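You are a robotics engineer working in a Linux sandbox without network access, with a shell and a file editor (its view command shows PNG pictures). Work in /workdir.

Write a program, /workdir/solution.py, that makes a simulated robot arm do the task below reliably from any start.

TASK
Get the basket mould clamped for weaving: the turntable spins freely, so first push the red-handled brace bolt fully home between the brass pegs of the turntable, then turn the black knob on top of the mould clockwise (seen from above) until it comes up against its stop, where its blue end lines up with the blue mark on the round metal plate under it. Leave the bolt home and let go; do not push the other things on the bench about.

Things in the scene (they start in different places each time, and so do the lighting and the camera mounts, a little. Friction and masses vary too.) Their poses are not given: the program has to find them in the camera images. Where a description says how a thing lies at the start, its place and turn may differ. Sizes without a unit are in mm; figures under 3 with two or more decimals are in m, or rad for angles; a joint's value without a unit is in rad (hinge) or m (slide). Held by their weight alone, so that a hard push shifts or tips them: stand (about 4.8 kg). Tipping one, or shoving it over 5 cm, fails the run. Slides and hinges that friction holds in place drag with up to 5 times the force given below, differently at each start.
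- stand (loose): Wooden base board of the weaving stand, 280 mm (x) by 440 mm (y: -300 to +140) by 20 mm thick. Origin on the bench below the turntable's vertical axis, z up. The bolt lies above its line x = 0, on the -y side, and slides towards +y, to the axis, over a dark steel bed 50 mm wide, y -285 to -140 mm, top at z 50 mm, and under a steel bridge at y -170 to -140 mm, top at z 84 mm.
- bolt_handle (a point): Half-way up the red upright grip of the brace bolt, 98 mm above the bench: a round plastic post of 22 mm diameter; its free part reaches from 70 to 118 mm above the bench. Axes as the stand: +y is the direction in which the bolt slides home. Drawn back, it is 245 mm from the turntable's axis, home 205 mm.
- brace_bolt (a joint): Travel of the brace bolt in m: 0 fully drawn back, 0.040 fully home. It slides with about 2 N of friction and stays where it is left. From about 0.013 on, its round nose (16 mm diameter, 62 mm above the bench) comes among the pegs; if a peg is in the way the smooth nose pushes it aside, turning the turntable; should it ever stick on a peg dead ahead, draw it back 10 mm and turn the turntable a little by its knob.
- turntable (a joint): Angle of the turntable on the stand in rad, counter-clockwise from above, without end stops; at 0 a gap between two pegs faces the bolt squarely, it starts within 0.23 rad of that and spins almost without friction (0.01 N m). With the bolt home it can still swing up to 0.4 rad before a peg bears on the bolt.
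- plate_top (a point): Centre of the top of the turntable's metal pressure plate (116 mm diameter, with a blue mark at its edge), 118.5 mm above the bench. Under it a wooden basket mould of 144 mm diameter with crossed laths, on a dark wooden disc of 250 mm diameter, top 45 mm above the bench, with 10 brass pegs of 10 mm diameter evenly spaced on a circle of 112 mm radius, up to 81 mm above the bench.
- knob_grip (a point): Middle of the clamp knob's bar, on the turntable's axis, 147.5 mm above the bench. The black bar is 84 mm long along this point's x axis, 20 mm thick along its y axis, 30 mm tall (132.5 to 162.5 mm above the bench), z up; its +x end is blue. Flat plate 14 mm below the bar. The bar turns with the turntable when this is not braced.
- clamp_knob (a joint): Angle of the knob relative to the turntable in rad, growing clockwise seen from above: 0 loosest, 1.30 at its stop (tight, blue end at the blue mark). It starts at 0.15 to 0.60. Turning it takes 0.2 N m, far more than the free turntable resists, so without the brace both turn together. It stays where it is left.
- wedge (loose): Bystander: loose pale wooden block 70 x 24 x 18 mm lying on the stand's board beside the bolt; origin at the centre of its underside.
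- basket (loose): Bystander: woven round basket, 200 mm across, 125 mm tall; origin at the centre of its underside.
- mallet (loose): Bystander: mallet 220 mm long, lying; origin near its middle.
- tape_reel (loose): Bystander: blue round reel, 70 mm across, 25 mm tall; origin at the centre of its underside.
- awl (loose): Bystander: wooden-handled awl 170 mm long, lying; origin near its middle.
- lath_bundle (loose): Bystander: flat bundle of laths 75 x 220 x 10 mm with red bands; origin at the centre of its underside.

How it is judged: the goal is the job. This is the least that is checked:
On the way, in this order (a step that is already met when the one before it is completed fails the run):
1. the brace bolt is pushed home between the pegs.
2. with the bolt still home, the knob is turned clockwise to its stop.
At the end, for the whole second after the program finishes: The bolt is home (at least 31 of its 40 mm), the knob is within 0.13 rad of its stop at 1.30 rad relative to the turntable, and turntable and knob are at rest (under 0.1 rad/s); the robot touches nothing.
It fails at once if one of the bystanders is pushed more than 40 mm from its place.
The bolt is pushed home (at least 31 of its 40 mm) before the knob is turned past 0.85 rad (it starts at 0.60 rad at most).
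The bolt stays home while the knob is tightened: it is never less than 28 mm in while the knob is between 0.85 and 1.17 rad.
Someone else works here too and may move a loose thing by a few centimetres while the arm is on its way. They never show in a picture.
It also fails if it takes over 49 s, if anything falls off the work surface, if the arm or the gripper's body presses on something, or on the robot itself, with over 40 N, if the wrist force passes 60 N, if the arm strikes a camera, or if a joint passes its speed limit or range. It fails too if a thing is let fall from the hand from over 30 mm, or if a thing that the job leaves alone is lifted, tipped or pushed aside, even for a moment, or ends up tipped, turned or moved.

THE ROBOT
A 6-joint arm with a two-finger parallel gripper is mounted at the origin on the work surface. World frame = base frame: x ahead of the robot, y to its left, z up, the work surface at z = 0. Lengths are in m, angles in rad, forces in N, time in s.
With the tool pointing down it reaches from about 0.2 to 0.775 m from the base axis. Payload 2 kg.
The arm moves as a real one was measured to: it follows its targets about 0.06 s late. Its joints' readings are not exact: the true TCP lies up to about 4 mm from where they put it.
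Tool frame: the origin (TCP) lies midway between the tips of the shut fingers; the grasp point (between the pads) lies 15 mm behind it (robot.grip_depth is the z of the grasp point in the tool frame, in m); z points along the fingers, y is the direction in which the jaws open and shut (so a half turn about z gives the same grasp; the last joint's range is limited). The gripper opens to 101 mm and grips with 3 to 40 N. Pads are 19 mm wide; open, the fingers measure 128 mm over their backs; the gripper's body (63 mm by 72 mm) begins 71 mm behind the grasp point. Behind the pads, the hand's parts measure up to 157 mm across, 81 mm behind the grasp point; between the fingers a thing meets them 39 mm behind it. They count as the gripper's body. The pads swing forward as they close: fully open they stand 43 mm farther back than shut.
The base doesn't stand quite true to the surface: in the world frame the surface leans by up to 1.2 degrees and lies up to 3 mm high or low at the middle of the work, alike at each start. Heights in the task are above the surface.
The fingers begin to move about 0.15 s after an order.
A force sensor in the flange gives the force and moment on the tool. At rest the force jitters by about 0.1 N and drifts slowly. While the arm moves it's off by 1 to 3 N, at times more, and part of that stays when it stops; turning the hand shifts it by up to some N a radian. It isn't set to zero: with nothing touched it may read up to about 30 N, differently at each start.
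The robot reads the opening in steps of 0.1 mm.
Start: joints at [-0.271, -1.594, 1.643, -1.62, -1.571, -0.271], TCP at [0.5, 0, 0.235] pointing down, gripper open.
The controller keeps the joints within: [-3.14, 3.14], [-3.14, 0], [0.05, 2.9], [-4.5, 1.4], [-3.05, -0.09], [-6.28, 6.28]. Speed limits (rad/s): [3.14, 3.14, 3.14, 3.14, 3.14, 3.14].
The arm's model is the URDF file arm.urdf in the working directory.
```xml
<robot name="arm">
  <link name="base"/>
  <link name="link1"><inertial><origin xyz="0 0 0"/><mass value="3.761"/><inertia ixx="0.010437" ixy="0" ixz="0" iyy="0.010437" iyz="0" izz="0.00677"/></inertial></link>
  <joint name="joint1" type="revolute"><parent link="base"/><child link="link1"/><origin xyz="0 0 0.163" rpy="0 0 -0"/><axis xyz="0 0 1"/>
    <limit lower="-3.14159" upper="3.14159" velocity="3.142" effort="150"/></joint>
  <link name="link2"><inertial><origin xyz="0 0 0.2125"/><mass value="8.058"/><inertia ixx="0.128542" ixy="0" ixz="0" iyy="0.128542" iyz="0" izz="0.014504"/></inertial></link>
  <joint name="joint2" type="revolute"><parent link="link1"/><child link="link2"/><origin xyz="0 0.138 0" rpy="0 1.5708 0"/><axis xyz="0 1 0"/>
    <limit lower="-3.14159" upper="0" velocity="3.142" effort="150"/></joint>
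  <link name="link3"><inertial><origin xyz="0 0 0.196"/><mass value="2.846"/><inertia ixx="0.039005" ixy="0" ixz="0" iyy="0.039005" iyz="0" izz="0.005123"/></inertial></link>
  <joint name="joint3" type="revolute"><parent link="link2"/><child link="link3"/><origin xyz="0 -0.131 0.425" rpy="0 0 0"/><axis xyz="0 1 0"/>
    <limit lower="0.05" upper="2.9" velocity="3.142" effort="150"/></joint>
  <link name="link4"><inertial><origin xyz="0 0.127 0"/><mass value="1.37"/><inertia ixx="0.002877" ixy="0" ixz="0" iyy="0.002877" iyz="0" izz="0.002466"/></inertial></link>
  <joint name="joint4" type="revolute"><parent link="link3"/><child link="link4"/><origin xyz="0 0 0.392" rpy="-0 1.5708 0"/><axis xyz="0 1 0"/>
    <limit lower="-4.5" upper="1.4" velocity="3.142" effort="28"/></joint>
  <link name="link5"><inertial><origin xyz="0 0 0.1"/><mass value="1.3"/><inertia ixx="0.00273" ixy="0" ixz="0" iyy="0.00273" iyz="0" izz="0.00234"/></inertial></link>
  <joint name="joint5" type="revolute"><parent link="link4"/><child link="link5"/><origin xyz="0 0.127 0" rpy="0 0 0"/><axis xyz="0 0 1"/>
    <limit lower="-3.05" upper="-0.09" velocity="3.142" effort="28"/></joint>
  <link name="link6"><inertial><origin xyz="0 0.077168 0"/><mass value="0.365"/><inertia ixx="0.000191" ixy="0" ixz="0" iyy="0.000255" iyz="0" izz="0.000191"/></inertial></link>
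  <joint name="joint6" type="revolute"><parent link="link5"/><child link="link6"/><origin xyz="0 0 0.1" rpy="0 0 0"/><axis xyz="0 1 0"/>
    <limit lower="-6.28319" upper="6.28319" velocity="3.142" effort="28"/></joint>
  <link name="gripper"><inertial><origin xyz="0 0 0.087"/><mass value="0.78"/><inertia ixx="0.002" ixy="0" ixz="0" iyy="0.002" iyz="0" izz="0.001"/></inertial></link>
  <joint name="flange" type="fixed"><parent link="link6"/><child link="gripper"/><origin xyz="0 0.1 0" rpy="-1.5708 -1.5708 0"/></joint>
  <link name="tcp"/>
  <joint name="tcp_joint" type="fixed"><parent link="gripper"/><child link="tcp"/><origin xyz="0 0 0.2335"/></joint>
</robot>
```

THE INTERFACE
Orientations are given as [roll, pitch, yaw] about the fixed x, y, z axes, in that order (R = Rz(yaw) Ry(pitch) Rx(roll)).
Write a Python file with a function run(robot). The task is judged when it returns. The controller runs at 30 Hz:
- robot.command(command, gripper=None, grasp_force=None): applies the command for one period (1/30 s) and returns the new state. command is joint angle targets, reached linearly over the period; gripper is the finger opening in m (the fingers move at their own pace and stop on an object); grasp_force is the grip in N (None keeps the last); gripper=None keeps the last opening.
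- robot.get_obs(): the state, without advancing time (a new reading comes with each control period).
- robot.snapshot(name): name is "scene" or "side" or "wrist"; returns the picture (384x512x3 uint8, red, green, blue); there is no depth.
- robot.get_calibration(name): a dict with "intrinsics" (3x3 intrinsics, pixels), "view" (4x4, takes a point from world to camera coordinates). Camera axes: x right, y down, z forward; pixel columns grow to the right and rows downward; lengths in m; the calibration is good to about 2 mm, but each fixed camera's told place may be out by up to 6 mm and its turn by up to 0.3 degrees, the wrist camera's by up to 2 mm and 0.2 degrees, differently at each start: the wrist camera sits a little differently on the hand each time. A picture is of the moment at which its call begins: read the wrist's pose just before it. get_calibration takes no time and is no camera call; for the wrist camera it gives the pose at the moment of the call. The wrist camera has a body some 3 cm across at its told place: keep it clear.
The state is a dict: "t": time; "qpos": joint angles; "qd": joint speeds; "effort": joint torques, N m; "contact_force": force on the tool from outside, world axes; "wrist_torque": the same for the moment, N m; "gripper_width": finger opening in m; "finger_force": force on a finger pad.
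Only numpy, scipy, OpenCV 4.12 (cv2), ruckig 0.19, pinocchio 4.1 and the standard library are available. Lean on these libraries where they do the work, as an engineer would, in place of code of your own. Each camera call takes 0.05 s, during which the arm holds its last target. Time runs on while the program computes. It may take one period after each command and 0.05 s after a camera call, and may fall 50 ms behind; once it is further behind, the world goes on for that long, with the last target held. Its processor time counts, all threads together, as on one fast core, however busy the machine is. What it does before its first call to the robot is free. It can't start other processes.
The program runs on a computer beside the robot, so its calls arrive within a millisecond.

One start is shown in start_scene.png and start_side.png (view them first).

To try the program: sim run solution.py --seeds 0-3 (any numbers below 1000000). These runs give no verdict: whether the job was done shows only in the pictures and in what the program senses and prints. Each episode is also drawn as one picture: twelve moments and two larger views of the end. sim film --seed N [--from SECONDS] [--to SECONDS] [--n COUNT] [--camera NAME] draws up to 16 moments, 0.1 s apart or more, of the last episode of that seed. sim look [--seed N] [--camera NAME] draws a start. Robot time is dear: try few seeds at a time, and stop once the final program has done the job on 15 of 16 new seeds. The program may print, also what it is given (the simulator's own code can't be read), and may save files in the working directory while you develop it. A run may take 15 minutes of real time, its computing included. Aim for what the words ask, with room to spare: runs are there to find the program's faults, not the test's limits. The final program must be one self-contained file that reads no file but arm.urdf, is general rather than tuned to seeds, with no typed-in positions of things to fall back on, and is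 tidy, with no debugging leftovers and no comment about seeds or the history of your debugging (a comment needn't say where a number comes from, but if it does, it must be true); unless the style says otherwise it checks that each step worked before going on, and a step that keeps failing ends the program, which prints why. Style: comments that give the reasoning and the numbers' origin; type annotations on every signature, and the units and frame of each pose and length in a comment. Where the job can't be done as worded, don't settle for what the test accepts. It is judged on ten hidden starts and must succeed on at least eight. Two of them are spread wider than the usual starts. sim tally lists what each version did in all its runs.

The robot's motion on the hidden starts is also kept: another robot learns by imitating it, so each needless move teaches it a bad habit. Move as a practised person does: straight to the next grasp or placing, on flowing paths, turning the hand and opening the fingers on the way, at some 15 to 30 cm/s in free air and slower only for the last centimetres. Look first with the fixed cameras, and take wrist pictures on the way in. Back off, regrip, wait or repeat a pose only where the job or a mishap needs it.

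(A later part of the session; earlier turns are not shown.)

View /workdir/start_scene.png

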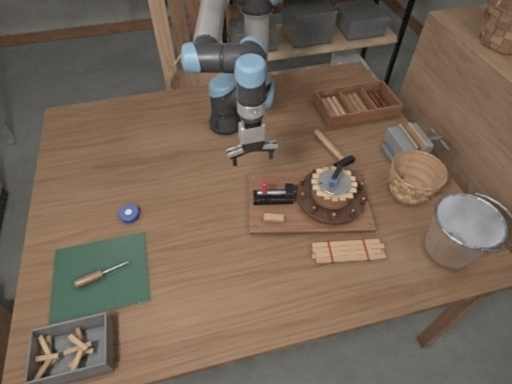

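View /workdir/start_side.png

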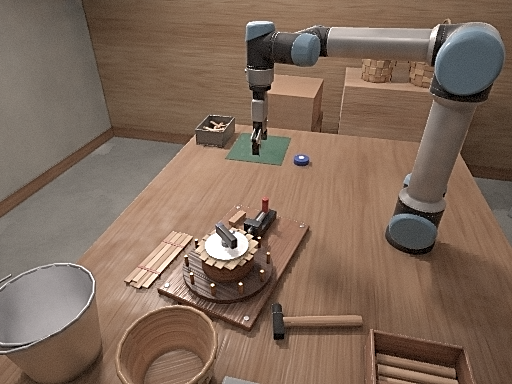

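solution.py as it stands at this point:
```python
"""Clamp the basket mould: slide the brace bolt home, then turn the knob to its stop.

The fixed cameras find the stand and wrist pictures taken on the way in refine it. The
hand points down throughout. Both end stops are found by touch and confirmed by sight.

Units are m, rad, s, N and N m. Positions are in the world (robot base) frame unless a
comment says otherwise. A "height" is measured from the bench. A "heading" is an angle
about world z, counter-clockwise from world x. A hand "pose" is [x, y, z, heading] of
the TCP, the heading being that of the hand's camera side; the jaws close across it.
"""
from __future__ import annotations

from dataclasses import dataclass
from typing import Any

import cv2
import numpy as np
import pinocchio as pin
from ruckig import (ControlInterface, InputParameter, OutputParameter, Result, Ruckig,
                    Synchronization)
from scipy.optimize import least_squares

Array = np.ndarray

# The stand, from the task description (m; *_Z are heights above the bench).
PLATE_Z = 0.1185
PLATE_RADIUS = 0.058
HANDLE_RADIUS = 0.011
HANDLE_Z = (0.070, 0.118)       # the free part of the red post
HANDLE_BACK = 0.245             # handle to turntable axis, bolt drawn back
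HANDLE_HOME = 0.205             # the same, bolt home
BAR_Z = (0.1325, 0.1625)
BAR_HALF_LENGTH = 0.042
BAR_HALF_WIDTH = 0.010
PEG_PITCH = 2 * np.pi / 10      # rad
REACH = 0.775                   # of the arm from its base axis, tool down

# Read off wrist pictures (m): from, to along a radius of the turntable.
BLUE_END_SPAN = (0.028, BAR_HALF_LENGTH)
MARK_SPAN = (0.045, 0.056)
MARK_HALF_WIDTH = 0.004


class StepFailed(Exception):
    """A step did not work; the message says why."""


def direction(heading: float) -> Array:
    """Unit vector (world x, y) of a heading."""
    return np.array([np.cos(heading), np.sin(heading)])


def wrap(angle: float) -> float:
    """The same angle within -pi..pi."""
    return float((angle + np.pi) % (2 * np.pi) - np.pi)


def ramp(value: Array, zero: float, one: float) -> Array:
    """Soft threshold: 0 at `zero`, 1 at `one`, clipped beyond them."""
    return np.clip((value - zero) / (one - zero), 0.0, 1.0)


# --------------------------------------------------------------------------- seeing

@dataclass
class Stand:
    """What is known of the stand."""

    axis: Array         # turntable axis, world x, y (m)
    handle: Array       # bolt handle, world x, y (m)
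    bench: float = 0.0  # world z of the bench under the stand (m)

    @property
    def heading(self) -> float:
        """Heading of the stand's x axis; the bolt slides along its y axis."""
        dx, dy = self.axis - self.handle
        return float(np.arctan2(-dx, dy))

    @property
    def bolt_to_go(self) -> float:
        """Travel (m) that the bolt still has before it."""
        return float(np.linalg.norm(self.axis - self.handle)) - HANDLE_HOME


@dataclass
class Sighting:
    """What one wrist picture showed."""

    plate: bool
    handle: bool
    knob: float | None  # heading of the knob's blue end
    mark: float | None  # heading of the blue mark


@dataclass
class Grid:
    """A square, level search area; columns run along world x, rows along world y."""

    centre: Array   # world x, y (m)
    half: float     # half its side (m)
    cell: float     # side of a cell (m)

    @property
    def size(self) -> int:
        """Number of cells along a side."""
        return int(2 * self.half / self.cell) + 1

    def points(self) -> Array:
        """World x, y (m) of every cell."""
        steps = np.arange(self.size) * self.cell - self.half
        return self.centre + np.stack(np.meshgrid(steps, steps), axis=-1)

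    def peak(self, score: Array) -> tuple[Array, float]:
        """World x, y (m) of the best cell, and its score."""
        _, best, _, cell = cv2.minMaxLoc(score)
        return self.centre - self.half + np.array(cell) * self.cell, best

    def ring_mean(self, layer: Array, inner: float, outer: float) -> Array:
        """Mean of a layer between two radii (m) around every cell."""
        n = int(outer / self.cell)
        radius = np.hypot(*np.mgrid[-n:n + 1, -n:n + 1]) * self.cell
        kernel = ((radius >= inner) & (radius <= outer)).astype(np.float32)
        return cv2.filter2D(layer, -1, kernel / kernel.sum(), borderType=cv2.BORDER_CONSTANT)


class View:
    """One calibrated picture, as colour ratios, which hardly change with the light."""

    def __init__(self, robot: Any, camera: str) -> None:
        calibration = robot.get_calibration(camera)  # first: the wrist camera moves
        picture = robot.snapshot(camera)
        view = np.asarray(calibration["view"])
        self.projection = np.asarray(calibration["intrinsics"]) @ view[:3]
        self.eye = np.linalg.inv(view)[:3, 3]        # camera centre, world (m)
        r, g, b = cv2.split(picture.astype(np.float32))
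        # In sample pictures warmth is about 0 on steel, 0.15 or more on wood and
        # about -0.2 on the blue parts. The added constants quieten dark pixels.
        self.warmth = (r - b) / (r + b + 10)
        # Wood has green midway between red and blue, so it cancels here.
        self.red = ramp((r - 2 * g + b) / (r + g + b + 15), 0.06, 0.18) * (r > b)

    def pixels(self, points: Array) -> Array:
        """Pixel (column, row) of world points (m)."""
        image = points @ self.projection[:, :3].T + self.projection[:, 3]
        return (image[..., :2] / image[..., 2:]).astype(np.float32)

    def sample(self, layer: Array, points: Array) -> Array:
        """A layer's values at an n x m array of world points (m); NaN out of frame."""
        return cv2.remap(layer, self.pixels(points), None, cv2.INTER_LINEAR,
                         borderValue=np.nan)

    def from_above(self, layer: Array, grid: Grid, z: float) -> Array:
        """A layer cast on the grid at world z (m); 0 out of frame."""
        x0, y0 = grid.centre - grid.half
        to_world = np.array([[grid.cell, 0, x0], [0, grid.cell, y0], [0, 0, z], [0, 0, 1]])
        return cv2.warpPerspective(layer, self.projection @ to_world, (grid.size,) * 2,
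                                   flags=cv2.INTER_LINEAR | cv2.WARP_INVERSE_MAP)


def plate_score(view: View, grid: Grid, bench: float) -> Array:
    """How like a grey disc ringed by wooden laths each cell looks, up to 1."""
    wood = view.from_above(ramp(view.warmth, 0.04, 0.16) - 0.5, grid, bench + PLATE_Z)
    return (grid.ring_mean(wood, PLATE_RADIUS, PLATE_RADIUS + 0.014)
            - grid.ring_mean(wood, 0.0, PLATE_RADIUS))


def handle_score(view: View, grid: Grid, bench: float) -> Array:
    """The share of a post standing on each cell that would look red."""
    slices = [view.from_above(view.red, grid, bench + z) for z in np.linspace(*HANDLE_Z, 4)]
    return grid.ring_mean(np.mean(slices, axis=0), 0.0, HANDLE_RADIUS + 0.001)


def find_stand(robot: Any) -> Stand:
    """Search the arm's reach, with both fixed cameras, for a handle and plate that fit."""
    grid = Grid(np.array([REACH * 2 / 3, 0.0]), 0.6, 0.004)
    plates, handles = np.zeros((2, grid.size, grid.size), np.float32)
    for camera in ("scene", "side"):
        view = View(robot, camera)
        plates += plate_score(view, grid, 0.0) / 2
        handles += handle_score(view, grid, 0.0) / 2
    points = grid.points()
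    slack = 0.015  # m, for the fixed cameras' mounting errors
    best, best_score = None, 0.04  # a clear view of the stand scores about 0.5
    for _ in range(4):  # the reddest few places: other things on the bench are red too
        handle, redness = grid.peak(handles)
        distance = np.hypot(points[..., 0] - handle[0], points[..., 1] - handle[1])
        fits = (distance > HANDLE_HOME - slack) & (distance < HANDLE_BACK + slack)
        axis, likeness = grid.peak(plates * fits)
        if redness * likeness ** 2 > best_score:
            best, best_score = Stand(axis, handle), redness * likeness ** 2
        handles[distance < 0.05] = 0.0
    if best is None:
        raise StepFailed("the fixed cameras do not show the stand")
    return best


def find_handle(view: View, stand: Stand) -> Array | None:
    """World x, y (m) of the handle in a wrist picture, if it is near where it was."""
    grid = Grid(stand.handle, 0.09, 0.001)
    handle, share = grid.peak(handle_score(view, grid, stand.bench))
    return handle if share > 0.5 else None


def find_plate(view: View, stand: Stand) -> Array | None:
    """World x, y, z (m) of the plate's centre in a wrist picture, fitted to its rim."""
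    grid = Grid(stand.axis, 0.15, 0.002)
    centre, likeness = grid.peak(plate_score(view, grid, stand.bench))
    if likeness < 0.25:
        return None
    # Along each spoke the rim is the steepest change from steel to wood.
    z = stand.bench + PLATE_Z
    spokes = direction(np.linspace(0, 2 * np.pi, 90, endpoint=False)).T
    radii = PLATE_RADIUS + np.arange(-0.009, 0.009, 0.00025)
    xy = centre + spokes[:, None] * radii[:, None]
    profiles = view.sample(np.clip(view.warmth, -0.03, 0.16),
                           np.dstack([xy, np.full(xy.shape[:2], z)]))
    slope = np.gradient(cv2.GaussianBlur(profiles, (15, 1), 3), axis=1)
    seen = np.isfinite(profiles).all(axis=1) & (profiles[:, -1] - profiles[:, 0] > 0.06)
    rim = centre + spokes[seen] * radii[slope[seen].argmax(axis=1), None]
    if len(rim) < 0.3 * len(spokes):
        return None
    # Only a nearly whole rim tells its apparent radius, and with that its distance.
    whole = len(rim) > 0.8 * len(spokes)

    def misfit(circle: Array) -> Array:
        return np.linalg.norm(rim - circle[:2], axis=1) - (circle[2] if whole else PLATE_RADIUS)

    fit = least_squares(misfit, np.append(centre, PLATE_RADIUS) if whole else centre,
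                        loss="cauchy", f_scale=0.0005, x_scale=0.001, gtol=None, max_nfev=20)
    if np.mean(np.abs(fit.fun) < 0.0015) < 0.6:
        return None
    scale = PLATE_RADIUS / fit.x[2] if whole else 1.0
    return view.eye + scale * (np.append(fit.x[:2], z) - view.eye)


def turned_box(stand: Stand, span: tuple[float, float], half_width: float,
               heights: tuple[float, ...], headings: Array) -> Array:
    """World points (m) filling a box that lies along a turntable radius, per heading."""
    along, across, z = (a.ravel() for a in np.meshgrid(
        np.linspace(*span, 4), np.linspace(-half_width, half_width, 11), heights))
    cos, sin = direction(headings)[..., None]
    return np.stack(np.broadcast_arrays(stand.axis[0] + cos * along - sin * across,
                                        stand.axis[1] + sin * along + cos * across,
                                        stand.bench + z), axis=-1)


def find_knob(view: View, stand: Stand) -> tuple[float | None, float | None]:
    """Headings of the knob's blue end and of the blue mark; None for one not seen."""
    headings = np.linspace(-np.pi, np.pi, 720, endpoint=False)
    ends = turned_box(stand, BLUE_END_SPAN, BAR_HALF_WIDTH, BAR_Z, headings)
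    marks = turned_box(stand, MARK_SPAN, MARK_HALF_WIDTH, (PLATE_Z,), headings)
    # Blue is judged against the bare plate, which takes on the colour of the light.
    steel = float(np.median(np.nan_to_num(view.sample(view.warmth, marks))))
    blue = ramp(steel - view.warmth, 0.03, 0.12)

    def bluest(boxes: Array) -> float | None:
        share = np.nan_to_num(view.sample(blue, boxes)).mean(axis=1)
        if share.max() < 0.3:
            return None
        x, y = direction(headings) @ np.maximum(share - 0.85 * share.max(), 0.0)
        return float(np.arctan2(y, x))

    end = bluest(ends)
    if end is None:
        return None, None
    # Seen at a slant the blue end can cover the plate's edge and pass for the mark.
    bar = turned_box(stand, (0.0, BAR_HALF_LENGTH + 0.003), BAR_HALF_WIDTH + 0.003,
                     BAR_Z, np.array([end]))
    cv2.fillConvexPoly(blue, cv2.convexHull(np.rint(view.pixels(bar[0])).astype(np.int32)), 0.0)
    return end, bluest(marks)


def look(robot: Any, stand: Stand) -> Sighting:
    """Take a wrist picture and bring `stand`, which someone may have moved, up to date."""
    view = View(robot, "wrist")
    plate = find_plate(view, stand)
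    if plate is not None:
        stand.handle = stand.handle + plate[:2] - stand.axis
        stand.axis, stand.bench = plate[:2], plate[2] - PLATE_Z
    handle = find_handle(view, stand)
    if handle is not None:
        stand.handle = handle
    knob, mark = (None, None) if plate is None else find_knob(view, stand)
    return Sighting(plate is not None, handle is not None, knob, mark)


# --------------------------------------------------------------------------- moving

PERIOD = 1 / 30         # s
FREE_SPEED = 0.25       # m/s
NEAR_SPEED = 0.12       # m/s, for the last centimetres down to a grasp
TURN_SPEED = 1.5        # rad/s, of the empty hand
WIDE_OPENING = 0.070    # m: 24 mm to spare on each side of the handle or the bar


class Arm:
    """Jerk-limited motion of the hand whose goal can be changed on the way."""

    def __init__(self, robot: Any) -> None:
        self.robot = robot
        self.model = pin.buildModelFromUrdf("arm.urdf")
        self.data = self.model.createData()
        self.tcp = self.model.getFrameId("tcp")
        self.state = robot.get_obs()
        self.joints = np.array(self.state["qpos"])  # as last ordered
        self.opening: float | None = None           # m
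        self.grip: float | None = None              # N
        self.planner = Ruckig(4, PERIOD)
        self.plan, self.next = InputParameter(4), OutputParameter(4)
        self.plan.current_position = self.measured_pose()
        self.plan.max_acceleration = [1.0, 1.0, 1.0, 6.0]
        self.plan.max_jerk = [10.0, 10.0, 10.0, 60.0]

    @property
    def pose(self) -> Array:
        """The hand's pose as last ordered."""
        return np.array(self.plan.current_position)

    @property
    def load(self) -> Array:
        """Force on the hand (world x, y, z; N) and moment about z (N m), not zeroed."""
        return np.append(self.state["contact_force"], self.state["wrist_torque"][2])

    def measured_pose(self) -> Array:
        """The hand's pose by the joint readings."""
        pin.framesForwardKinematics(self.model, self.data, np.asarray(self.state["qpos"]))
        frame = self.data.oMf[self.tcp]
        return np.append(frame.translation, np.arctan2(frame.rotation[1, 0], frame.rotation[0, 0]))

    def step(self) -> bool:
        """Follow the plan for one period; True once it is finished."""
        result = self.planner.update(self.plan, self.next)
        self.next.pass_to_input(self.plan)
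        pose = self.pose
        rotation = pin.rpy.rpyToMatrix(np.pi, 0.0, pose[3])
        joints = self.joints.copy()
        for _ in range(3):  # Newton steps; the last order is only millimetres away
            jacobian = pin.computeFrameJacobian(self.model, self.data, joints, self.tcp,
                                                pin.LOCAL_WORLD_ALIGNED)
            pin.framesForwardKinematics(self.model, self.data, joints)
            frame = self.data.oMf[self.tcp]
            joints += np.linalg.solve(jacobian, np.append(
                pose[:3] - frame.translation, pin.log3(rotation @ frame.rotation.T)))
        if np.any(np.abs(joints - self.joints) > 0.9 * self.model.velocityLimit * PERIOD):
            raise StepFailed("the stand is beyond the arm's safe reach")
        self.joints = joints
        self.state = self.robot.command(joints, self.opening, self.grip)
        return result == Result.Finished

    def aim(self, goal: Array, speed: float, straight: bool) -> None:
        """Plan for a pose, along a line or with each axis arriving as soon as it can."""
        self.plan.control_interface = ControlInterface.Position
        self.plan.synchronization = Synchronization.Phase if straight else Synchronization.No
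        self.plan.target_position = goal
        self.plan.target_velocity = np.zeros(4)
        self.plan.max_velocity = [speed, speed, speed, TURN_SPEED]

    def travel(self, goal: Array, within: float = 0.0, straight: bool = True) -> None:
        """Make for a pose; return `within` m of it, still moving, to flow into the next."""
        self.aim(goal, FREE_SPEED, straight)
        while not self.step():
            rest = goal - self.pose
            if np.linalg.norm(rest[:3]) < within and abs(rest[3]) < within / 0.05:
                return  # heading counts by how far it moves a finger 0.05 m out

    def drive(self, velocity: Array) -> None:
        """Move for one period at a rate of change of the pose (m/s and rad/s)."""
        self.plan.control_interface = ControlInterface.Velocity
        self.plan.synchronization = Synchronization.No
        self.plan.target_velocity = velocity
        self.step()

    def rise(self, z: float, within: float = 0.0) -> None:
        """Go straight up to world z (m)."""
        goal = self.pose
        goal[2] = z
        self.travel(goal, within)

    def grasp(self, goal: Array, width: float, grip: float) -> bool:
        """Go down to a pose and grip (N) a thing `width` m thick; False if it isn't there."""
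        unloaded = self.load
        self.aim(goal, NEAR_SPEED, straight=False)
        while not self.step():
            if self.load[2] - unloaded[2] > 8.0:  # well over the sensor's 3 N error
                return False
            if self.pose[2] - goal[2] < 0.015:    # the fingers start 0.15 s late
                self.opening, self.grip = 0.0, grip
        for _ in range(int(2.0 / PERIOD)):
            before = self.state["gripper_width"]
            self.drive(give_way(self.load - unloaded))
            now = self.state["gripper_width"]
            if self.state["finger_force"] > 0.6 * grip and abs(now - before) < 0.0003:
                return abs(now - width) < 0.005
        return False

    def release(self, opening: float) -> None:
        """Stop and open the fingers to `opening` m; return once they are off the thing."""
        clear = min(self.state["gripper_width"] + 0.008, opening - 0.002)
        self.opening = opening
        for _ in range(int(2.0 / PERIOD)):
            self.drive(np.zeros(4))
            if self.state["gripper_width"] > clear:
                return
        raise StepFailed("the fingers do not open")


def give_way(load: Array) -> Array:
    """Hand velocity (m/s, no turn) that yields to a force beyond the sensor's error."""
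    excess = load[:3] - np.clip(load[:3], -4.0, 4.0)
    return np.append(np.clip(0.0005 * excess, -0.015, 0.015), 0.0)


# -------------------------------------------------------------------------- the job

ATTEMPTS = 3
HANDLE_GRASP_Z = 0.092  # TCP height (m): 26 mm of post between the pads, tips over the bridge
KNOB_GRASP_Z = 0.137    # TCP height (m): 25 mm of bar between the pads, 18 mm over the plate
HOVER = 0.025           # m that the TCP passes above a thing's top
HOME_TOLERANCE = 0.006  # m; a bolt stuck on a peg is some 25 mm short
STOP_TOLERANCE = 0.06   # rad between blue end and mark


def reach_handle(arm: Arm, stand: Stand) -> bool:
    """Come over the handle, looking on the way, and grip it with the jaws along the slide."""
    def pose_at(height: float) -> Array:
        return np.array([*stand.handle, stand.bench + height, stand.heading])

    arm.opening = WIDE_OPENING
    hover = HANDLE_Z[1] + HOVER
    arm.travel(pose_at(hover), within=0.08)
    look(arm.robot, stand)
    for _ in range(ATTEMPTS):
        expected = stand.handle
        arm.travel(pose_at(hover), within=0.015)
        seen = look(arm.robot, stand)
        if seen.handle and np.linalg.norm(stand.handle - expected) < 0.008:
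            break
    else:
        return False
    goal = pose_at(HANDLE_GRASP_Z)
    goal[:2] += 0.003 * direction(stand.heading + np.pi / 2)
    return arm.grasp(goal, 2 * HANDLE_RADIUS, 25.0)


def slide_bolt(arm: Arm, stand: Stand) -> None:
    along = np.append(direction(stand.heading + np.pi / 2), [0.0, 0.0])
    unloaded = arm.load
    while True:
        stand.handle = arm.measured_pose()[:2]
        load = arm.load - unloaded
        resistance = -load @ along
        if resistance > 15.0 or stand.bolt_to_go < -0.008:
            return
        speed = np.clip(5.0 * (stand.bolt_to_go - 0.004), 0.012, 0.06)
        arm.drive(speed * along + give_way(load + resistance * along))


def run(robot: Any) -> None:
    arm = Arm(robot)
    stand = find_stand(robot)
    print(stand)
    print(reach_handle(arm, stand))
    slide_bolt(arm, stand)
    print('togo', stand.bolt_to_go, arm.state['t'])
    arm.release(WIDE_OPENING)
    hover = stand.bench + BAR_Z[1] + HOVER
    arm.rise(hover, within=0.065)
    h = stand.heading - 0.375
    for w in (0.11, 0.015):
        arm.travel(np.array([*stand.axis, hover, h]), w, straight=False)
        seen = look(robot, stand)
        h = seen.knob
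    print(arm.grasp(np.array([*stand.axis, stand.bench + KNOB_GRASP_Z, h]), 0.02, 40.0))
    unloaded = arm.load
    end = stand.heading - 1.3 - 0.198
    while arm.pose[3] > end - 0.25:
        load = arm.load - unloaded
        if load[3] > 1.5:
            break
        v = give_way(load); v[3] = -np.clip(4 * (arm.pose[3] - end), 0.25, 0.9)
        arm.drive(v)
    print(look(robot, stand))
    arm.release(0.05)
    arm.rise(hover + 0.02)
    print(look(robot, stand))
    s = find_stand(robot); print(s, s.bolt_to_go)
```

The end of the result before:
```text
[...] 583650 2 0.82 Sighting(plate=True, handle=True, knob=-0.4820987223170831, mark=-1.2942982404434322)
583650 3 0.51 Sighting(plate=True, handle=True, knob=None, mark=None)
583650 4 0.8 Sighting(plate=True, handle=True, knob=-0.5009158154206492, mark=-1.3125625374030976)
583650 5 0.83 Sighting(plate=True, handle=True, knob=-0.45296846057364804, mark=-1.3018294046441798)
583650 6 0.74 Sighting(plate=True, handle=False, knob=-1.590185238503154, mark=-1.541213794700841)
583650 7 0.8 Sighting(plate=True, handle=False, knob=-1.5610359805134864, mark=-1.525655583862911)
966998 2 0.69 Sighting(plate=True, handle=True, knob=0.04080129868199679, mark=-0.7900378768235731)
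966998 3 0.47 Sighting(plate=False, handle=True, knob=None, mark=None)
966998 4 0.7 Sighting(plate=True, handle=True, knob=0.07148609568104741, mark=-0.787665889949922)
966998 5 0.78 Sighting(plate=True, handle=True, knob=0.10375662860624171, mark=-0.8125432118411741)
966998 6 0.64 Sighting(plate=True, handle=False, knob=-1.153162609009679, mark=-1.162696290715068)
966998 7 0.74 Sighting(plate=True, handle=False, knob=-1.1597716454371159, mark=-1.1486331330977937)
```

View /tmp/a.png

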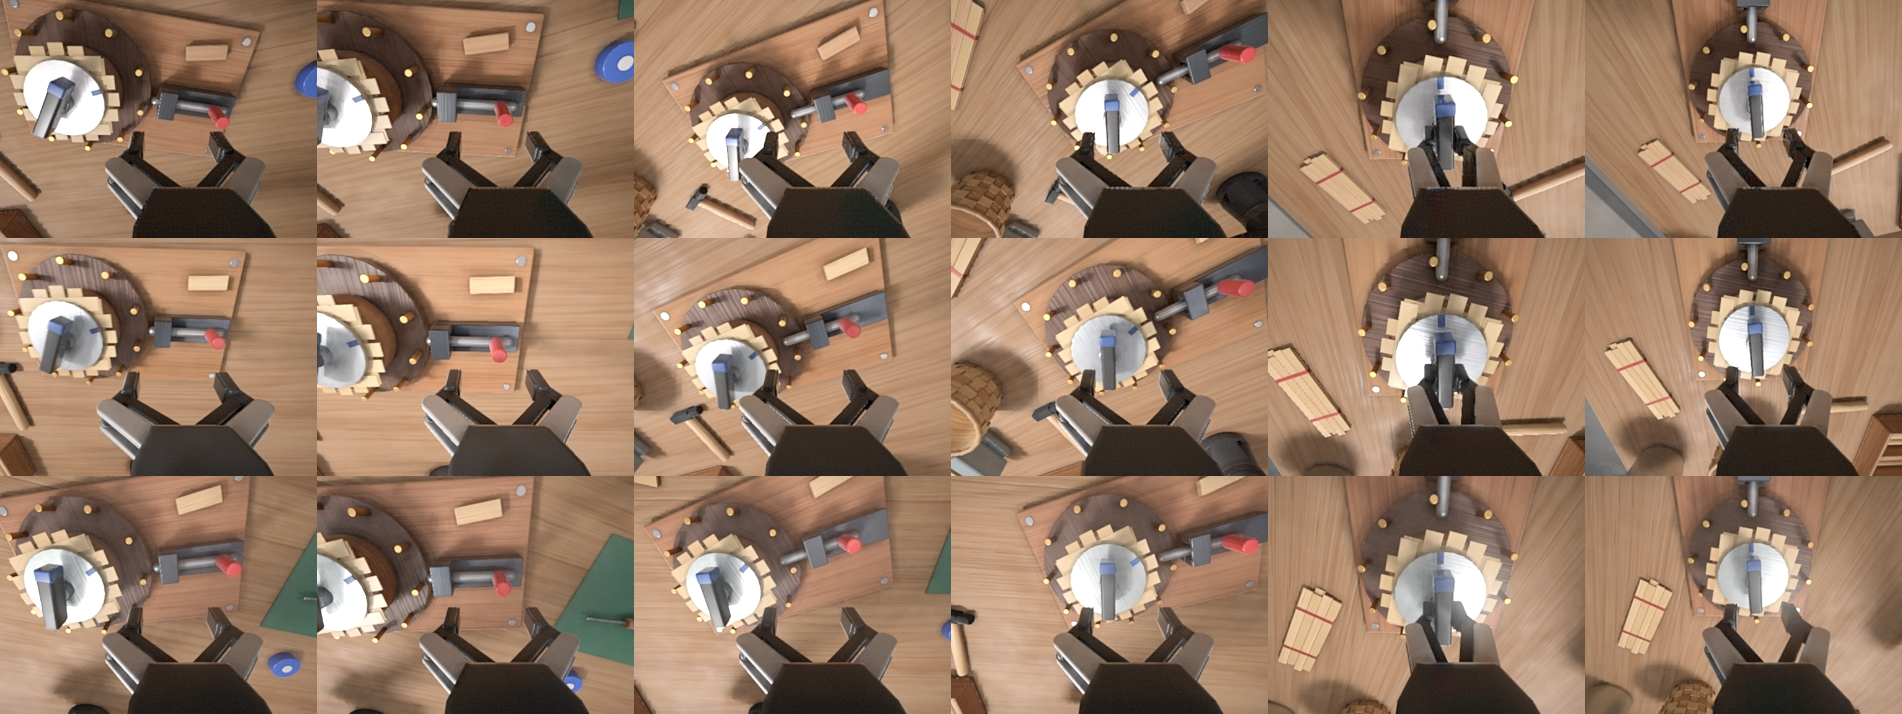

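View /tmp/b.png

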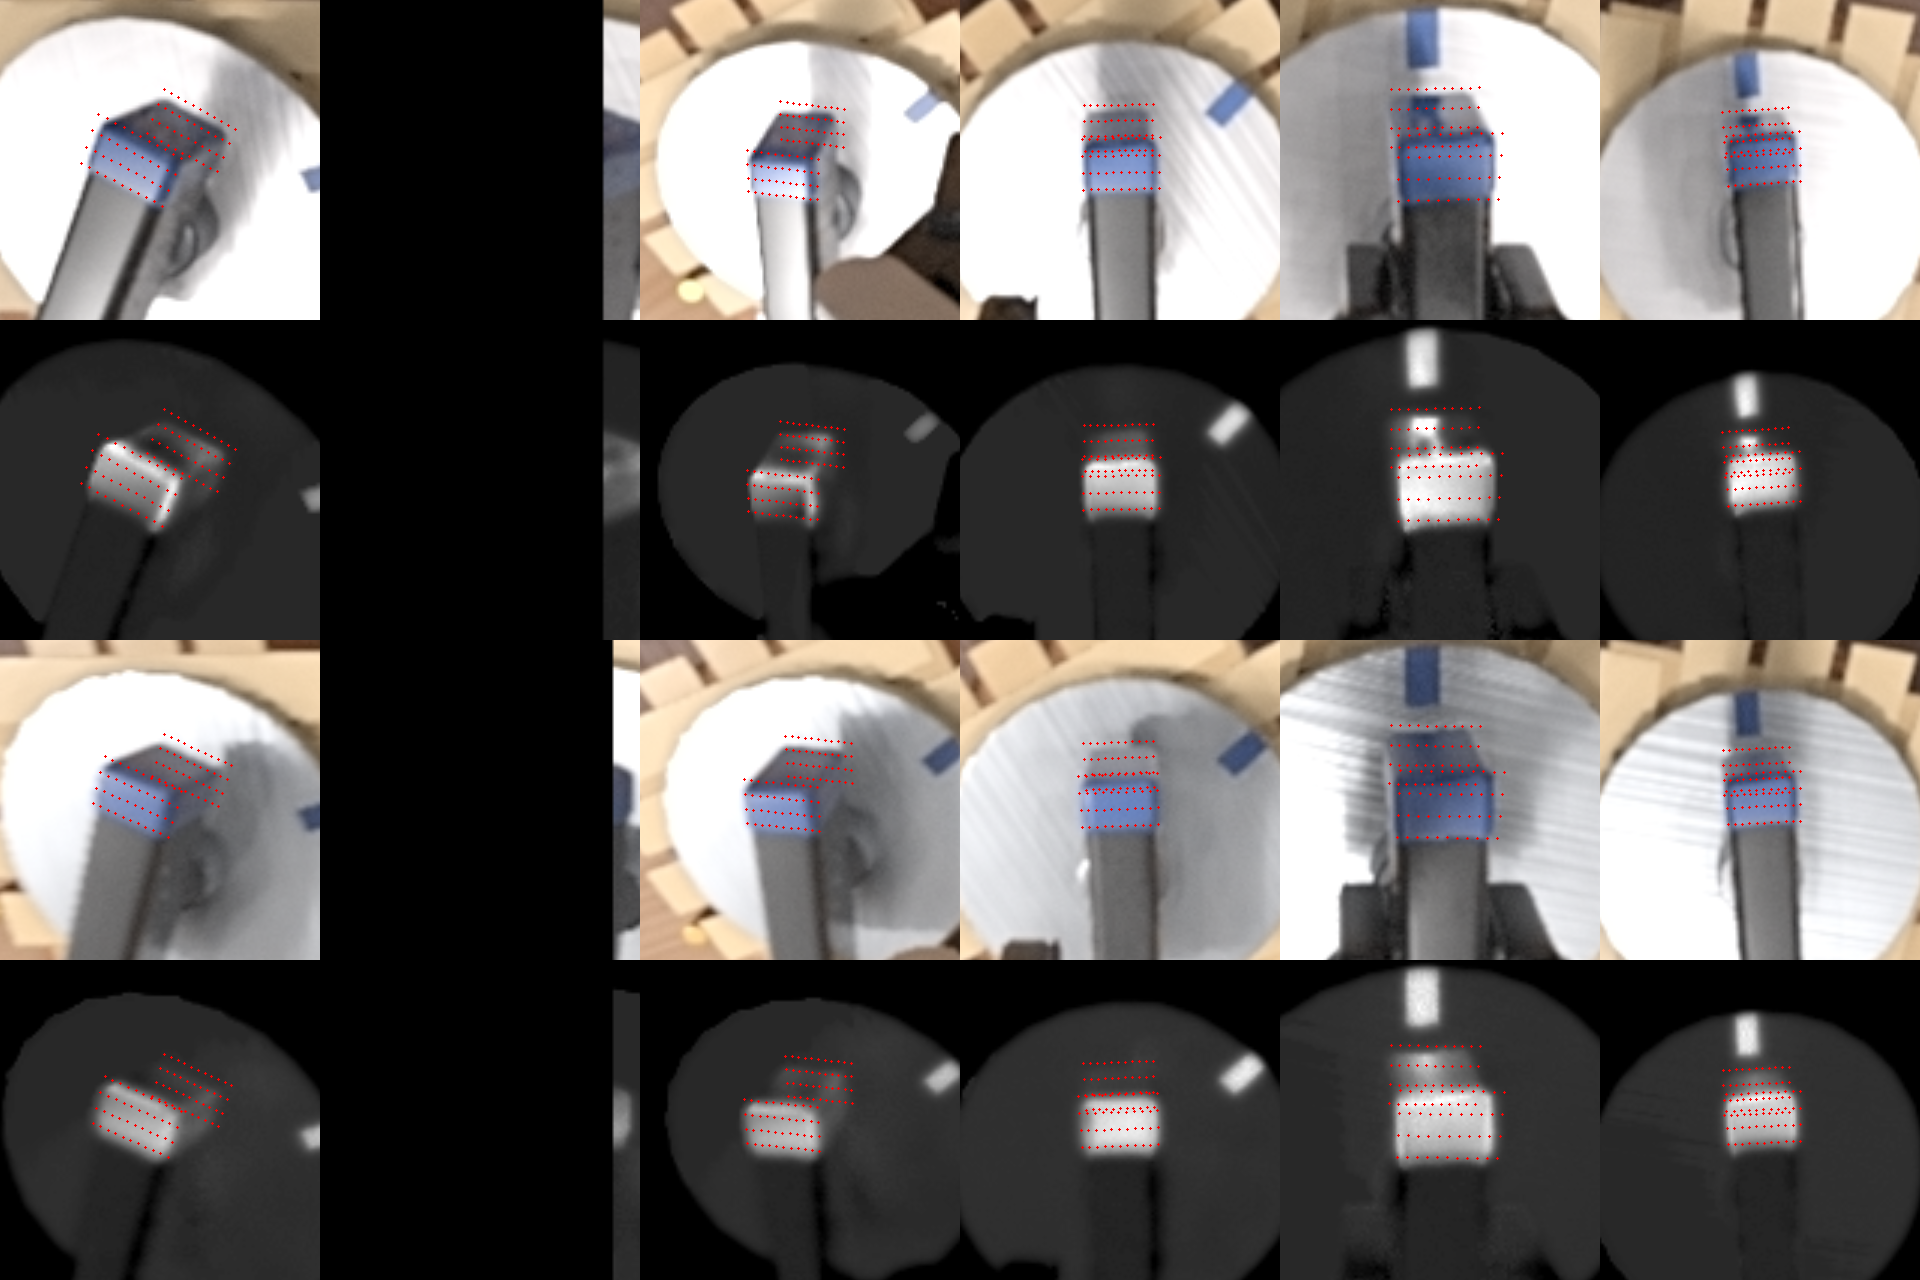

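```bash
cd /workdir; python3 - <<'E'
s=open('solution.py').read()
def rep(a,b):
    global s
    assert s.count(a)==1,a
    s=s.replace(a,b)
def between(a,b,new):
    global s
    i=s.index(a);j=s.index(b,i) if b else len(s)
    s=s[:i]+new+s[j:]
rep("from dataclasses import dataclass\n","from collections.abc import Callable\nfrom dataclasses import dataclass\n")
rep("BLUE_END_SPAN = (0.028, BAR_HALF_LENGTH)","BLUE_END_SPAN = (0.028, 0.040)")
rep("# Read off wrist pictures (m): from, to along a radius of the turntable.","# Read off wrist pictures (m); the spans run along a radius of the turntable.")
rep("PEG_PITCH = 2 * np.pi / 10      # rad\n","PEG_PITCH = 2 * np.pi / 10      # rad\nPLAY = 0.4                      # rad that the braced turntable can still swing\nKNOB_RANGE = 1.30               # rad from loosest to the stop\nLEAST_KNOB_TURN = 0.70          # rad from the knob's start to the stop\n")
between("@dataclass\nclass Sighting","@dataclass\nclass Grid","")
between("    axis: Array         #","\n    @property",'''    axis: Array                      # turntable axis, world x, y (m)
    handle: Array                    # bolt handle, world x, y (m)
    bench: float = 0.0               # world z of the bench under the stand (m)
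    knob: float | None = None        # heading of the knob's blue end, once seen
    knob_to_go: float | None = None  # clockwise turn from there to the mark, once seen
''')
rep("def direction(heading: float) -> Array:\n    \"\"\"Unit vector (world x, y) of a heading.\"\"\"","def direction(heading: float | Array) -> Array:\n    \"\"\"Unit vector (world x, y) of a heading; one column each for several headings.\"\"\"")
rep('''    @property
    def bolt_to_go''','''    @property
    def slide(self) -> Array:
        """Change of the hand's pose per m that the bolt slides towards home."""
        return np.append(direction(self.heading + np.pi / 2), [0.0, 0.0])

    @property
    def bolt_to_go''')
rep('''- HANDLE_HOME

''','''- HANDLE_HOME

    def handle_pose(self, height: float) -> Array:
        """Hand pose at a height (m) on the handle's axis, one pad facing the push."""
        return np.array([*self.handle, self.bench + height, self.heading])

    def knob_pose(self, height: float) -> Array:
        """Hand pose at a height (m) on the knob's axis, the camera over the blue end."""
        turn = 0.0 if self.knob is None else wrap(self.knob - self.heading)
        return np.array([*self.axis, self.bench + height, self.heading + turn])

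''')
rep("    ends = turned_box(stand, BLUE_END_SPAN, BAR_HALF_WIDTH, BAR_Z, headings)","    # Only the top of the blue end is used: its glossy sides mirror the plate.\n    ends = turned_box(stand, BLUE_END_SPAN, BAR_HALF_WIDTH, (BAR_Z[1],), headings)")
rep("0.03, 0.12)","0.03, 0.18)")
rep("if share.max() < 0.3:","if share.max() < 0.2:  # low, because glare fades the blue")
between("def look(","\n\n# ---------------------------------------------------------------------------"+" moving",'''def look(robot: Any, stand: Stand) -> bool:
    """Bring `stand` up to date from a wrist picture; False if it shows none of it."""
    view = View(robot, "wrist")
    plate = find_plate(view, stand)
    if plate is not None:
        stand.handle = stand.handle + plate[:2] - stand.axis
        stand.axis, stand.bench = plate[:2], plate[2] - PLATE_Z
        knob, mark = find_knob(view, stand)
        if knob is not None:
            stand.knob = knob
            if mark is not None:
                stand.knob_to_go = wrap(knob - mark)
    handle = find_handle(view, stand)
    if handle is not None:
        if plate is None:
            # A shift beyond the fixed cameras' error means that someone has moved the
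            # stand, and may have turned it: they must tell anew which way it lies.
            moved = np.linalg.norm(handle - stand.handle) > 0.015
            layout = find_stand(robot) if moved else stand
            stand.axis = handle + layout.axis - layout.handle
        stand.handle = handle
    return plate is not None or handle is not None
''')
between("FREE_SPEED =","\n\nclass Arm",'''FREE_SPEED = 0.22       # m/s along each axis, so up to about 0.3 on a slant
NEAR_SPEED = 0.12       # m/s, for the last centimetres down to a grasp
TURN_SPEED = 1.5        # rad/s, of the empty hand
WIDE_OPENING = 0.070    # m: 24 mm to spare on each side of the handle or the bar
GRIP = 40.0             # N, the gripper's most: the knob may take 1 N m
''')
rep("        self.grip: float | None = None              # N\n","")
rep("self.opening, self.grip)","self.opening, GRIP)")
between("    def aim(","    def drive(",'''    def aim(self, goal: Array, z_speed: float, straight: bool) -> None:
        """Plan for a pose, along a line or with z (at `z_speed` m/s) in its own time."""
        together = Synchronization.Phase if straight else Synchronization.Time
        self.plan.control_interface = ControlInterface.Position
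        self.plan.per_dof_synchronization = [
            together, together, together if straight else Synchronization.No, together]
        self.plan.target_position = goal
        self.plan.target_velocity = np.zeros(4)
        self.plan.max_velocity = [FREE_SPEED, FREE_SPEED, z_speed, TURN_SPEED]

    def travel(self, goal: Array, within: float = 0.0) -> None:
        """Make for a pose; return `within` m of it, still moving, to flow into the next."""
        # Height is gained at once, which arcs the hand over what lies in between.
        self.aim(goal, FREE_SPEED, straight=goal[2] < self.pose[2])
        while not self.step():
            rest = goal - self.pose
            if np.linalg.norm(rest[:3]) < within and abs(rest[3]) < within / 0.05:
                return  # heading counts by how far it moves a finger 0.05 m out

''')
rep("self.plan.synchronization = Synchronization.No","self.plan.per_dof_synchronization = [Synchronization.No] * 4")
between("    def rise(","def give_way",'''    def halt(self) -> None:
        """Brake to a standstill."""
        while np.abs(self.plan.current_velocity).max() > 1e-6:
            self.drive(np.zeros(4))

    def grasp(self, goal: Array, width: float) -> bool:
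        """Go down to a pose and grip a thing `width` m thick; False if it is not there."""
        unloaded = self.load
        self.aim(goal, NEAR_SPEED, straight=False)
        while not self.step():
            if self.load[2] - unloaded[2] > 10.0:  # N: a finger has landed on something
                return False
            if self.pose[2] - goal[2] < 0.02:      # early: the fingers start 0.15 s late
                self.opening = 0.0
        for _ in range(int(2.0 / PERIOD)):
            before = self.state["gripper_width"]
            self.drive(give_way(self.load - unloaded))
            now = self.state["gripper_width"]
            if self.state["finger_force"] > 0.6 * GRIP and abs(now - before) < 0.0003:
                self.unloaded = unloaded
                return abs(now - width) < 0.004
            if self.state["finger_force"] == 0.0 and now > width + 0.02:
                unloaded = (unloaded + self.load) / 2  # the best zero: still, and untouched
        return False

    def let_go(self, z: float, within: float = 0.0) -> None:
        """Open the fingers and, once they are free, rise to `within` m of world z (m)."""
        free = min(self.state["gripper_width"] + 0.004, WIDE_OPENING - 0.004)
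        self.opening = WIDE_OPENING
        for _ in range(int(2.0 / PERIOD)):
            if self.state["gripper_width"] > free:
                break
            self.drive(np.zeros(4))
        else:
            raise StepFailed("the fingers do not open")
        goal = self.pose
        goal[2] = z
        self.travel(goal, within)


''')
rep("        self.planner = Ruckig","        self.unloaded = self.load                   # sensor's zero before the last grasp\n        self.planner = Ruckig")
between("ATTEMPTS = 3",None,'''ATTEMPTS = 3
# TCP heights (m).
HANDLE_GRASP_Z = 0.092  # pads on the post's upper half, their tips above the 84 mm bridge
KNOB_GRASP_Z = 0.135    # pads on the bar's full height, their tips 16 mm above the plate
HANDLE_HOVER_Z = HANDLE_Z[1] + 0.025
KNOB_HOVER_Z = BAR_Z[1] + 0.025
# What a picture may show as still to go. Wrist pictures of the parts at their stops were
# off by up to 3 mm and 0.05 rad; the job allows 9 mm and 0.13 rad.
HOME_TOLERANCE = 0.006
STOP_TOLERANCE = 0.07


def come_over(arm: Arm, stand: Stand, pose_at: Callable[[float], Array], height: float) -> None:
    """Bring the open hand to a height (m) over a part, with two pictures on the way."""
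    arm.opening = WIDE_OPENING
    arm.travel(pose_at(height), within=0.085)
    look(arm.robot, stand)
    for _ in range(ATTEMPTS + 1):
        # The last picture comes as late as it can, since someone may move the stand.
        goal = pose_at(height)
        arm.travel(goal, within=0.015)
        if not look(arm.robot, stand):
            found = find_stand(arm.robot)
            stand.axis, stand.handle = found.axis, found.handle
        elif np.linalg.norm((pose_at(height) - goal)[:2]) < 0.008:
            return  # so small a correction is made on the way down
    raise StepFailed("the wrist camera gets no steady sight of the stand")


def slide_bolt(arm: Arm, stand: Stand) -> bool:
    """Push the gripped handle until the bolt stops; False if that is well short of home."""
    history: list[float] = []
    for _ in range(int(5.0 / PERIOD)):
        stand.handle = stand.handle + stand.slide[:2] * (
            (arm.measured_pose()[:2] - stand.handle) @ stand.slide[:2])
        load = arm.load - arm.unloaded
        history.append(-load @ stand.slide)
        # In trials the stand itself slid at 12 N, hardly more than the bolt's friction
        # of up to 10 N, so a stop is told by a rise over the friction met so far. Short
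        # of home it has to last, or it is only a peg being knocked aside.
        limit = min(np.median(history) + 3.0, 13.0) if len(history) > 10 else 13.0
        home = stand.bolt_to_go < 0.007
        if min(history[-2 if home else -4:]) > limit and len(history) >= 4:
            return home
        if stand.bolt_to_go < -0.005:  # past home by more than the cameras' error
            return True
        speed = np.clip(5.0 * (stand.bolt_to_go - 0.002), 0.010, 0.050)
        # Yield across the slide only, and lean on the handle (10 N past give_way's
        # dead band) so that the stand sits more firmly on the bench.
        across = load + history[-1] * stand.slide - [0.0, 0.0, 14.0, 0.0]
        arm.drive(speed * stand.slide + give_way(across))
    return False


def grip_knob(arm: Arm, stand: Stand) -> None:
    """From over the knob, grip the middle of its bar."""
    for _ in range(ATTEMPTS):
        if stand.knob is None:
            raise StepFailed("the knob's blue end cannot be seen")
        if arm.grasp(stand.knob_pose(KNOB_GRASP_Z), 2 * BAR_HALF_WIDTH):
            return
        arm.let_go(stand.bench + KNOB_HOVER_Z, within=0.015)
        come_over(arm, stand, stand.knob_pose, KNOB_HOVER_Z)
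    raise StepFailed("the fingers keep missing the knob")


def brace_turntable(arm: Arm, stand: Stand) -> None:
    """Slide the bolt home, and confirm it on the way to the knob, over which this ends."""
    for _ in range(ATTEMPTS):
        come_over(arm, stand, stand.handle_pose, HANDLE_HOVER_Z)
        # Gripping 3 mm ahead makes the closing jaws nudge the bolt forwards, where it
        # is free, rather than drag the stand by the bolt's rear stop.
        goal = stand.handle_pose(HANDLE_GRASP_Z) + 0.003 * stand.slide
        if not arm.grasp(goal, 2 * HANDLE_RADIUS):
            trouble = "the fingers missed the bolt's handle"
            arm.let_go(stand.bench + KNOB_HOVER_Z, within=0.015)
            continue
        home = slide_bolt(arm, stand)
        if not home:  # stuck on a peg: draw back, so that the turntable can be turned
            arm.travel(arm.pose - 0.010 * stand.slide)
        # The hand sets off for the knob as soon as the fingertips are above the handle.
        arm.let_go(stand.bench + KNOB_HOVER_Z, within=KNOB_HOVER_Z - HANDLE_Z[1])
        come_over(arm, stand, stand.knob_pose, KNOB_HOVER_Z)
        if stand.bolt_to_go < HOME_TOLERANCE:
            return
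        trouble = f"the bolt is {1000 * stand.bolt_to_go:.0f} mm short of home"
        if stand.bolt_to_go > 0.027:  # its nose is outside the pegs: bring a gap before it
            grip_knob(arm, stand)
            arm.travel(arm.pose + [0.0, 0.0, 0.0, PEG_PITCH / 2])  # the loosening way
            arm.let_go(stand.bench + KNOB_HOVER_Z, within=0.015)
    raise StepFailed(f"after {ATTEMPTS} attempts {trouble}")


def turn_to_stop(arm: Arm, to_go: float) -> bool:
    """Turn the gripped knob clockwise, about `to_go` rad; True if its stop was felt."""
    start = arm.measured_pose()[3]
    play = 0.0
    history: list[float] = []
    for _ in range(int(10.0 / PERIOD)):
        load = arm.load - arm.unloaded
        turned = start - arm.measured_pose()[3]
        # At first the turntable swings along, which takes next to no moment. The knob
        # itself (0.2 to 1 N m) only turns once a peg bears on the bolt.
        if load[3] < 0.12 and turned < PLAY:
            play, history = turned, []
        history.append(load[3])
        rest = to_go + play - turned
        # The friction is taken from the last half second, as the sensor's zero shifts
        # while the hand turns.
        rise = load[3] - np.median(history[-15:]) if len(history) > 6 else 0.0
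        if load[3] > 1.5 or (rise > 0.2 and rest < 0.25):
            return True
        if turned - play > KNOB_RANGE:
            return False
        velocity = give_way(load)
        velocity[3] = -np.clip(4.0 * (rest - 0.03), 0.18, 0.9)
        arm.drive(velocity)
    return False


def tighten_knob(arm: Arm, stand: Stand) -> None:
    """Turn the knob to its stop and, still holding it, see that it meets the mark."""
    grip_knob(arm, stand)
    for _ in range(ATTEMPTS):
        felt = turn_to_stop(arm, LEAST_KNOB_TURN if stand.knob_to_go is None else stand.knob_to_go)
        arm.halt()
        stand.knob_to_go = None
        look(arm.robot, stand)
        if stand.knob_to_go is None:
            if not felt:
                raise StepFailed("the knob's stop was neither felt nor seen")
            print("The knob's stop was felt, but the picture does not show the mark.")
            return
        if stand.knob_to_go < STOP_TOLERANCE:
            return
    raise StepFailed(f"the knob stays {stand.knob_to_go:.2f} rad short of the mark")


def run(robot: Any) -> None:
    """Do the job, or print why not; either way let go and lift the hand clear."""
    cv2.setNumThreads(1)  # the time of all threads counts, and the pictures are small
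    arm = Arm(robot)
    try:
        stand = find_stand(robot)
        brace_turntable(arm, stand)
        tighten_knob(arm, stand)
        print("Done: the bolt is home and the knob is at its stop.")
    except StepFailed as failure:
        print(f"Gave up: {failure}.")
    arm.let_go(max(arm.pose[2], KNOB_HOVER_Z + 0.01))
''')
open('solution.py','w').write(s)
r=open('rec.part').read()
r=r.replace("'P' if r.plate else '-','H' if r.handle else '-'","_seen[-2:]").replace("f(r.knob),f(r.mark)","f(stand.knob),f(stand.knob_to_go)")
r+='''
_seen=''
def _w(fn,ch):
    def g(*a):
        global _seen
        x=fn(*a); _seen+='-' if x is None else ch; return x
    return g
find_plate=_w(find_plate,'P');find_handle=_w(find_handle,'H')
_fs=find_stand
def find_stand(r):
    s=_fs(r); print('  fixed   ',s.axis,s.handle); return s
_sb=slide_bolt
def slide_bolt(a,s):
    n=len(a.robot.log);x=_sb(a,s); F=[-(l[3]['contact_force']-a.unloaded[:3])@s.slide[:3] for l in a.robot.log[n:]]
    print('  slide',x,'togo %.4f fric %.1f last %.1f'%(s.bolt_to_go,np.median(F),F[-1])); return x
_ts=turn_to_stop
def turn_to_stop(a,g):
    n=len(a.robot.log);h=a.pose[3];x=_ts(a,g); F=[l[3]['wrist_torque'][2]-a.unloaded[3] for l in a.robot.log[n:]]
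    print('  turn',x,'turned %.3f fric %.2f last %.2f w %.2f'%(h-a.pose[3],np.median(F),F[-1],a.plan.current_velocity[3])); return x
_g=Arm.grasp
def _gg(s,*a):
    x=_g(s,*a)
    if not x: print('  GRASP MISSED',s.state['t'],s.state['gripper_width'])
    return x
Arm.grasp=_gg
'''
open('rec.part','w').write(r)
E
rm see.part move.part; cat solution.py rec.part > dev.py; sim run dev.py --seeds 3-8
```

```text
seed 3: ran (9.45 s)
  peaks (forces smoothed over 0.04 s; joint_speed as a share of its limit): {'wrist_N': 14.31, 'joint_speed': 0.34}
  printed:
      fixed    [0.5007 0.068 ] [ 0.6207 -0.144 ]
      t0.67 PH [0.4962 0.0668] [ 0.6192 -0.1462] bench 0.0005 togo 0.0410 hd 0.524 0.002 0.982
      t0.98 PH [0.495  0.0675] [ 0.618  -0.1455] bench 0.0005 togo 0.0410 hd 0.524 0.002 0.982
      slide True togo 0.0025 fric 2.8 last 10.5
      t4.13 PH [0.4964 0.0666] [ 0.6002 -0.1141] bench 0.0009 togo 0.0033 hd 0.521 0.013 1.003
      t4.45 PH [0.4967 0.0666] [ 0.6015 -0.1131] bench 0.0029 togo 0.0030 hd 0.528 0.015 0.991
      turn True turned 1.034 fric 0.84 last 1.18 w -0.18
      t7.30 P- [0.4984 0.0696] [ 0.6031 -0.1101] bench 0.0034 togo 0.0030 hd 0.528 -0.987 0.002
    Done: the bolt is home and the knob is at its stop.
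      id 104390
seed 4: ran (10.05 s)
  peaks (forces smoothed over 0.04 s; joint_speed as a share of its limit): {'wrist_N': 18.62, 'joint_speed': 0.29}
  printed:
      fixed    [0.5527 0.14  ] [ 0.5647 -0.104 ]
      t0.50 PH [0.5571 0.137 ] [ 0.5631 -0.108 ] bench 0.0007 togo 0.0401 hd 0.024 -0.156 0.986
      t0.78 PH [0.5569 0.1376] [ 0.5619 -0.1064] bench 0.0007 togo 0.0391 hd 0.020 -0.156 0.986
      slide True togo -0.0001 fric 9.4 last 16.3
      t4.20 PH [0.5576 0.1384] [ 0.5628 -0.0684] bench 0.0017 togo 0.0019 hd 0.025 -0.106 1.050
      t4.58 PH [0.5578 0.1388] [ 0.563 -0.068] bench 0.0023 togo 0.0019 hd 0.025 -0.070 1.090
      turn True turned 1.434 fric 0.75 last 1.05 w -0.18
      t7.87 P- [0.5603 0.1415] [ 0.5655 -0.0653] bench 0.0018 togo 0.0019 hd 0.025 -1.488 -0.005
    Done: the bolt is home and the knob is at its stop.
      id 698982
seed 5: ran (9.55 s)
  peaks (forces smoothed over 0.04 s; joint_speed as a share of its limit): {'wrist_N': 17.18, 'joint_speed': 0.29}
  printed:
      fixed    [0.6327 0.092 ] [ 0.5647 -0.144 ]
      t0.63 PH [0.6346 0.0925] [ 0.5626 -0.1425] bench 0.0000 togo 0.0408 hd -0.297 -0.830 0.963
      t0.95 -H [0.6346 0.0945] [ 0.5626 -0.1405] bench 0.0000 togo 0.0408 hd -0.297 -0.830 0.963
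      slide True togo 0.0013 fric 4.4 last 10.4
      t4.23 PH [0.6355 0.0922] [ 0.5761 -0.103 ] bench 0.0046 togo -0.0009 hd -0.295 -0.836 0.959
      t4.58 PH [0.6356 0.0934] [ 0.5752 -0.1029] bench 0.0037 togo 0.0003 hd -0.299 -0.828 0.977
      turn True turned 1.010 fric 0.04 last 0.22 w -0.18
      t7.40 P- [0.6366 0.0945] [ 0.5762 -0.1017] bench 0.0037 togo 0.0003 hd -0.299 -1.799 0.003
    Done: the bolt is home and the knob is at its stop.
      id 955194
seed 6: ran (10.65 s)
  peaks (forces smoothed over 0.04 s; joint_speed as a share of its limit): {'wrist_N': 14.73, 'joint_speed': 0.29}
  printed:
      fixed    [ 0.6047 -0.048 ] [ 0.6447 -0.288 ]
      t1.27 PH [ 0.602  -0.0498] [ 0.641  -0.2898] bench 0.0059 togo 0.0381 hd 0.161 -0.100 0.804
      t1.62 PH [ 0.6017 -0.0492] [ 0.6417 -0.2882] bench 0.0059 togo 0.0373 hd 0.166 -0.100 0.804
      slide True togo -0.0002 fric 3.3 last 9.7
      t5.00 PH [ 0.6025 -0.0495] [ 0.6363 -0.2525] bench 0.0067 togo 0.0008 hd 0.165 -0.130 0.864
      t5.38 PH [ 0.6025 -0.0491] [ 0.6364 -0.2521] bench 0.0075 togo 0.0008 hd 0.165 -0.101 0.898
      turn True turned 1.265 fric 0.59 last 1.05 w -0.18
      t8.50 P- [ 0.6041 -0.0463] [ 0.6379 -0.2493] bench 0.0071 togo 0.0008 hd 0.165 -1.342 0.005
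    Done: the bolt is home and the knob is at its stop.
      id 243237
seed 7: ran (9.22 s)
  peaks (forces smoothed over 0.04 s; joint_speed as a share of its limit): {'wrist_N': 16.74, 'joint_speed': 0.39}
  printed:
      fixed    [0.5127 0.264 ] [0.5567 0.02  ]
      t0.37 PH [0.5086 0.2607] [0.5486 0.0187] bench 0.0000 togo 0.0403 hd 0.164 -0.651 0.560
      t0.72 PH [0.5083 0.2616] [0.5503 0.0186] bench 0.0000 togo 0.0416 hd 0.171 -0.651 0.560
      slide True togo 0.0013 fric 8.4 last 14.0
      t4.07 PH [0.509  0.2634] [0.5451 0.0591] bench -0.0001 togo 0.0024 hd 0.175 -0.449 0.781
      t4.45 PH [0.5097 0.2636] [0.5468 0.0603] bench 0.0017 togo 0.0016 hd 0.181 -0.449 0.780
      turn True turned 0.895 fric 0.34 last 0.71 w -0.18
      t7.03 P- [0.5122 0.2649] [0.5493 0.0617] bench 0.0018 togo 0.0016 hd 0.181 -1.335 -0.004
    Done: the bolt is home and the knob is at its stop.
      id 997649
seed 8: ran (9.82 s)
  peaks (forces smoothed over 0.04 s; joint_speed as a share of its limit): {'wrist_N': 17.37, 'joint_speed': 0.29}
  printed:
      fixed    [0.5727 0.316 ] [0.6167 0.08  ]
      t0.53 PH [0.5681 0.3192] [0.6141 0.0832] bench 0.0000 togo 0.0354 hd 0.193 None None
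      t0.82 PH [0.5678 0.3201] [0.6138 0.0811] bench 0.0000 togo 0.0384 hd 0.190 None None
      slide True togo 0.0013 fric 8.4 last 14.3
      t4.07 PH [0.5675 0.3201] [0.6074 0.1175] bench 0.0023 togo 0.0015 hd 0.195 0.042 0.987
      t4.45 PH [0.5674 0.3204] [0.6074 0.1178] bench 0.0034 togo 0.0015 hd 0.195 0.073 1.022
      turn True turned 1.406 fric 0.59 last 1.00 w -0.18
      t7.67 P- [0.5703 0.3235] [0.6103 0.1209] bench 0.0025 togo 0.0015 hd 0.195 -1.324 -0.007
    Done: the bolt is home and the knob is at its stop.
      id 297975
seed 3 drawn, picture: /workdir/pics/film_14_3.png
seed 4 drawn, picture: /workdir/pics/film_14_4.png
seed 5 drawn, picture: /workdir/pics/film_14_5.png
seed 6 drawn, picture: /workdir/pics/film_14_6.png
seed 7 drawn, picture: /workdir/pics/film_14_7.png
seed 8 drawn, picture: /workdir/pics/film_14_8.png
6 run
```

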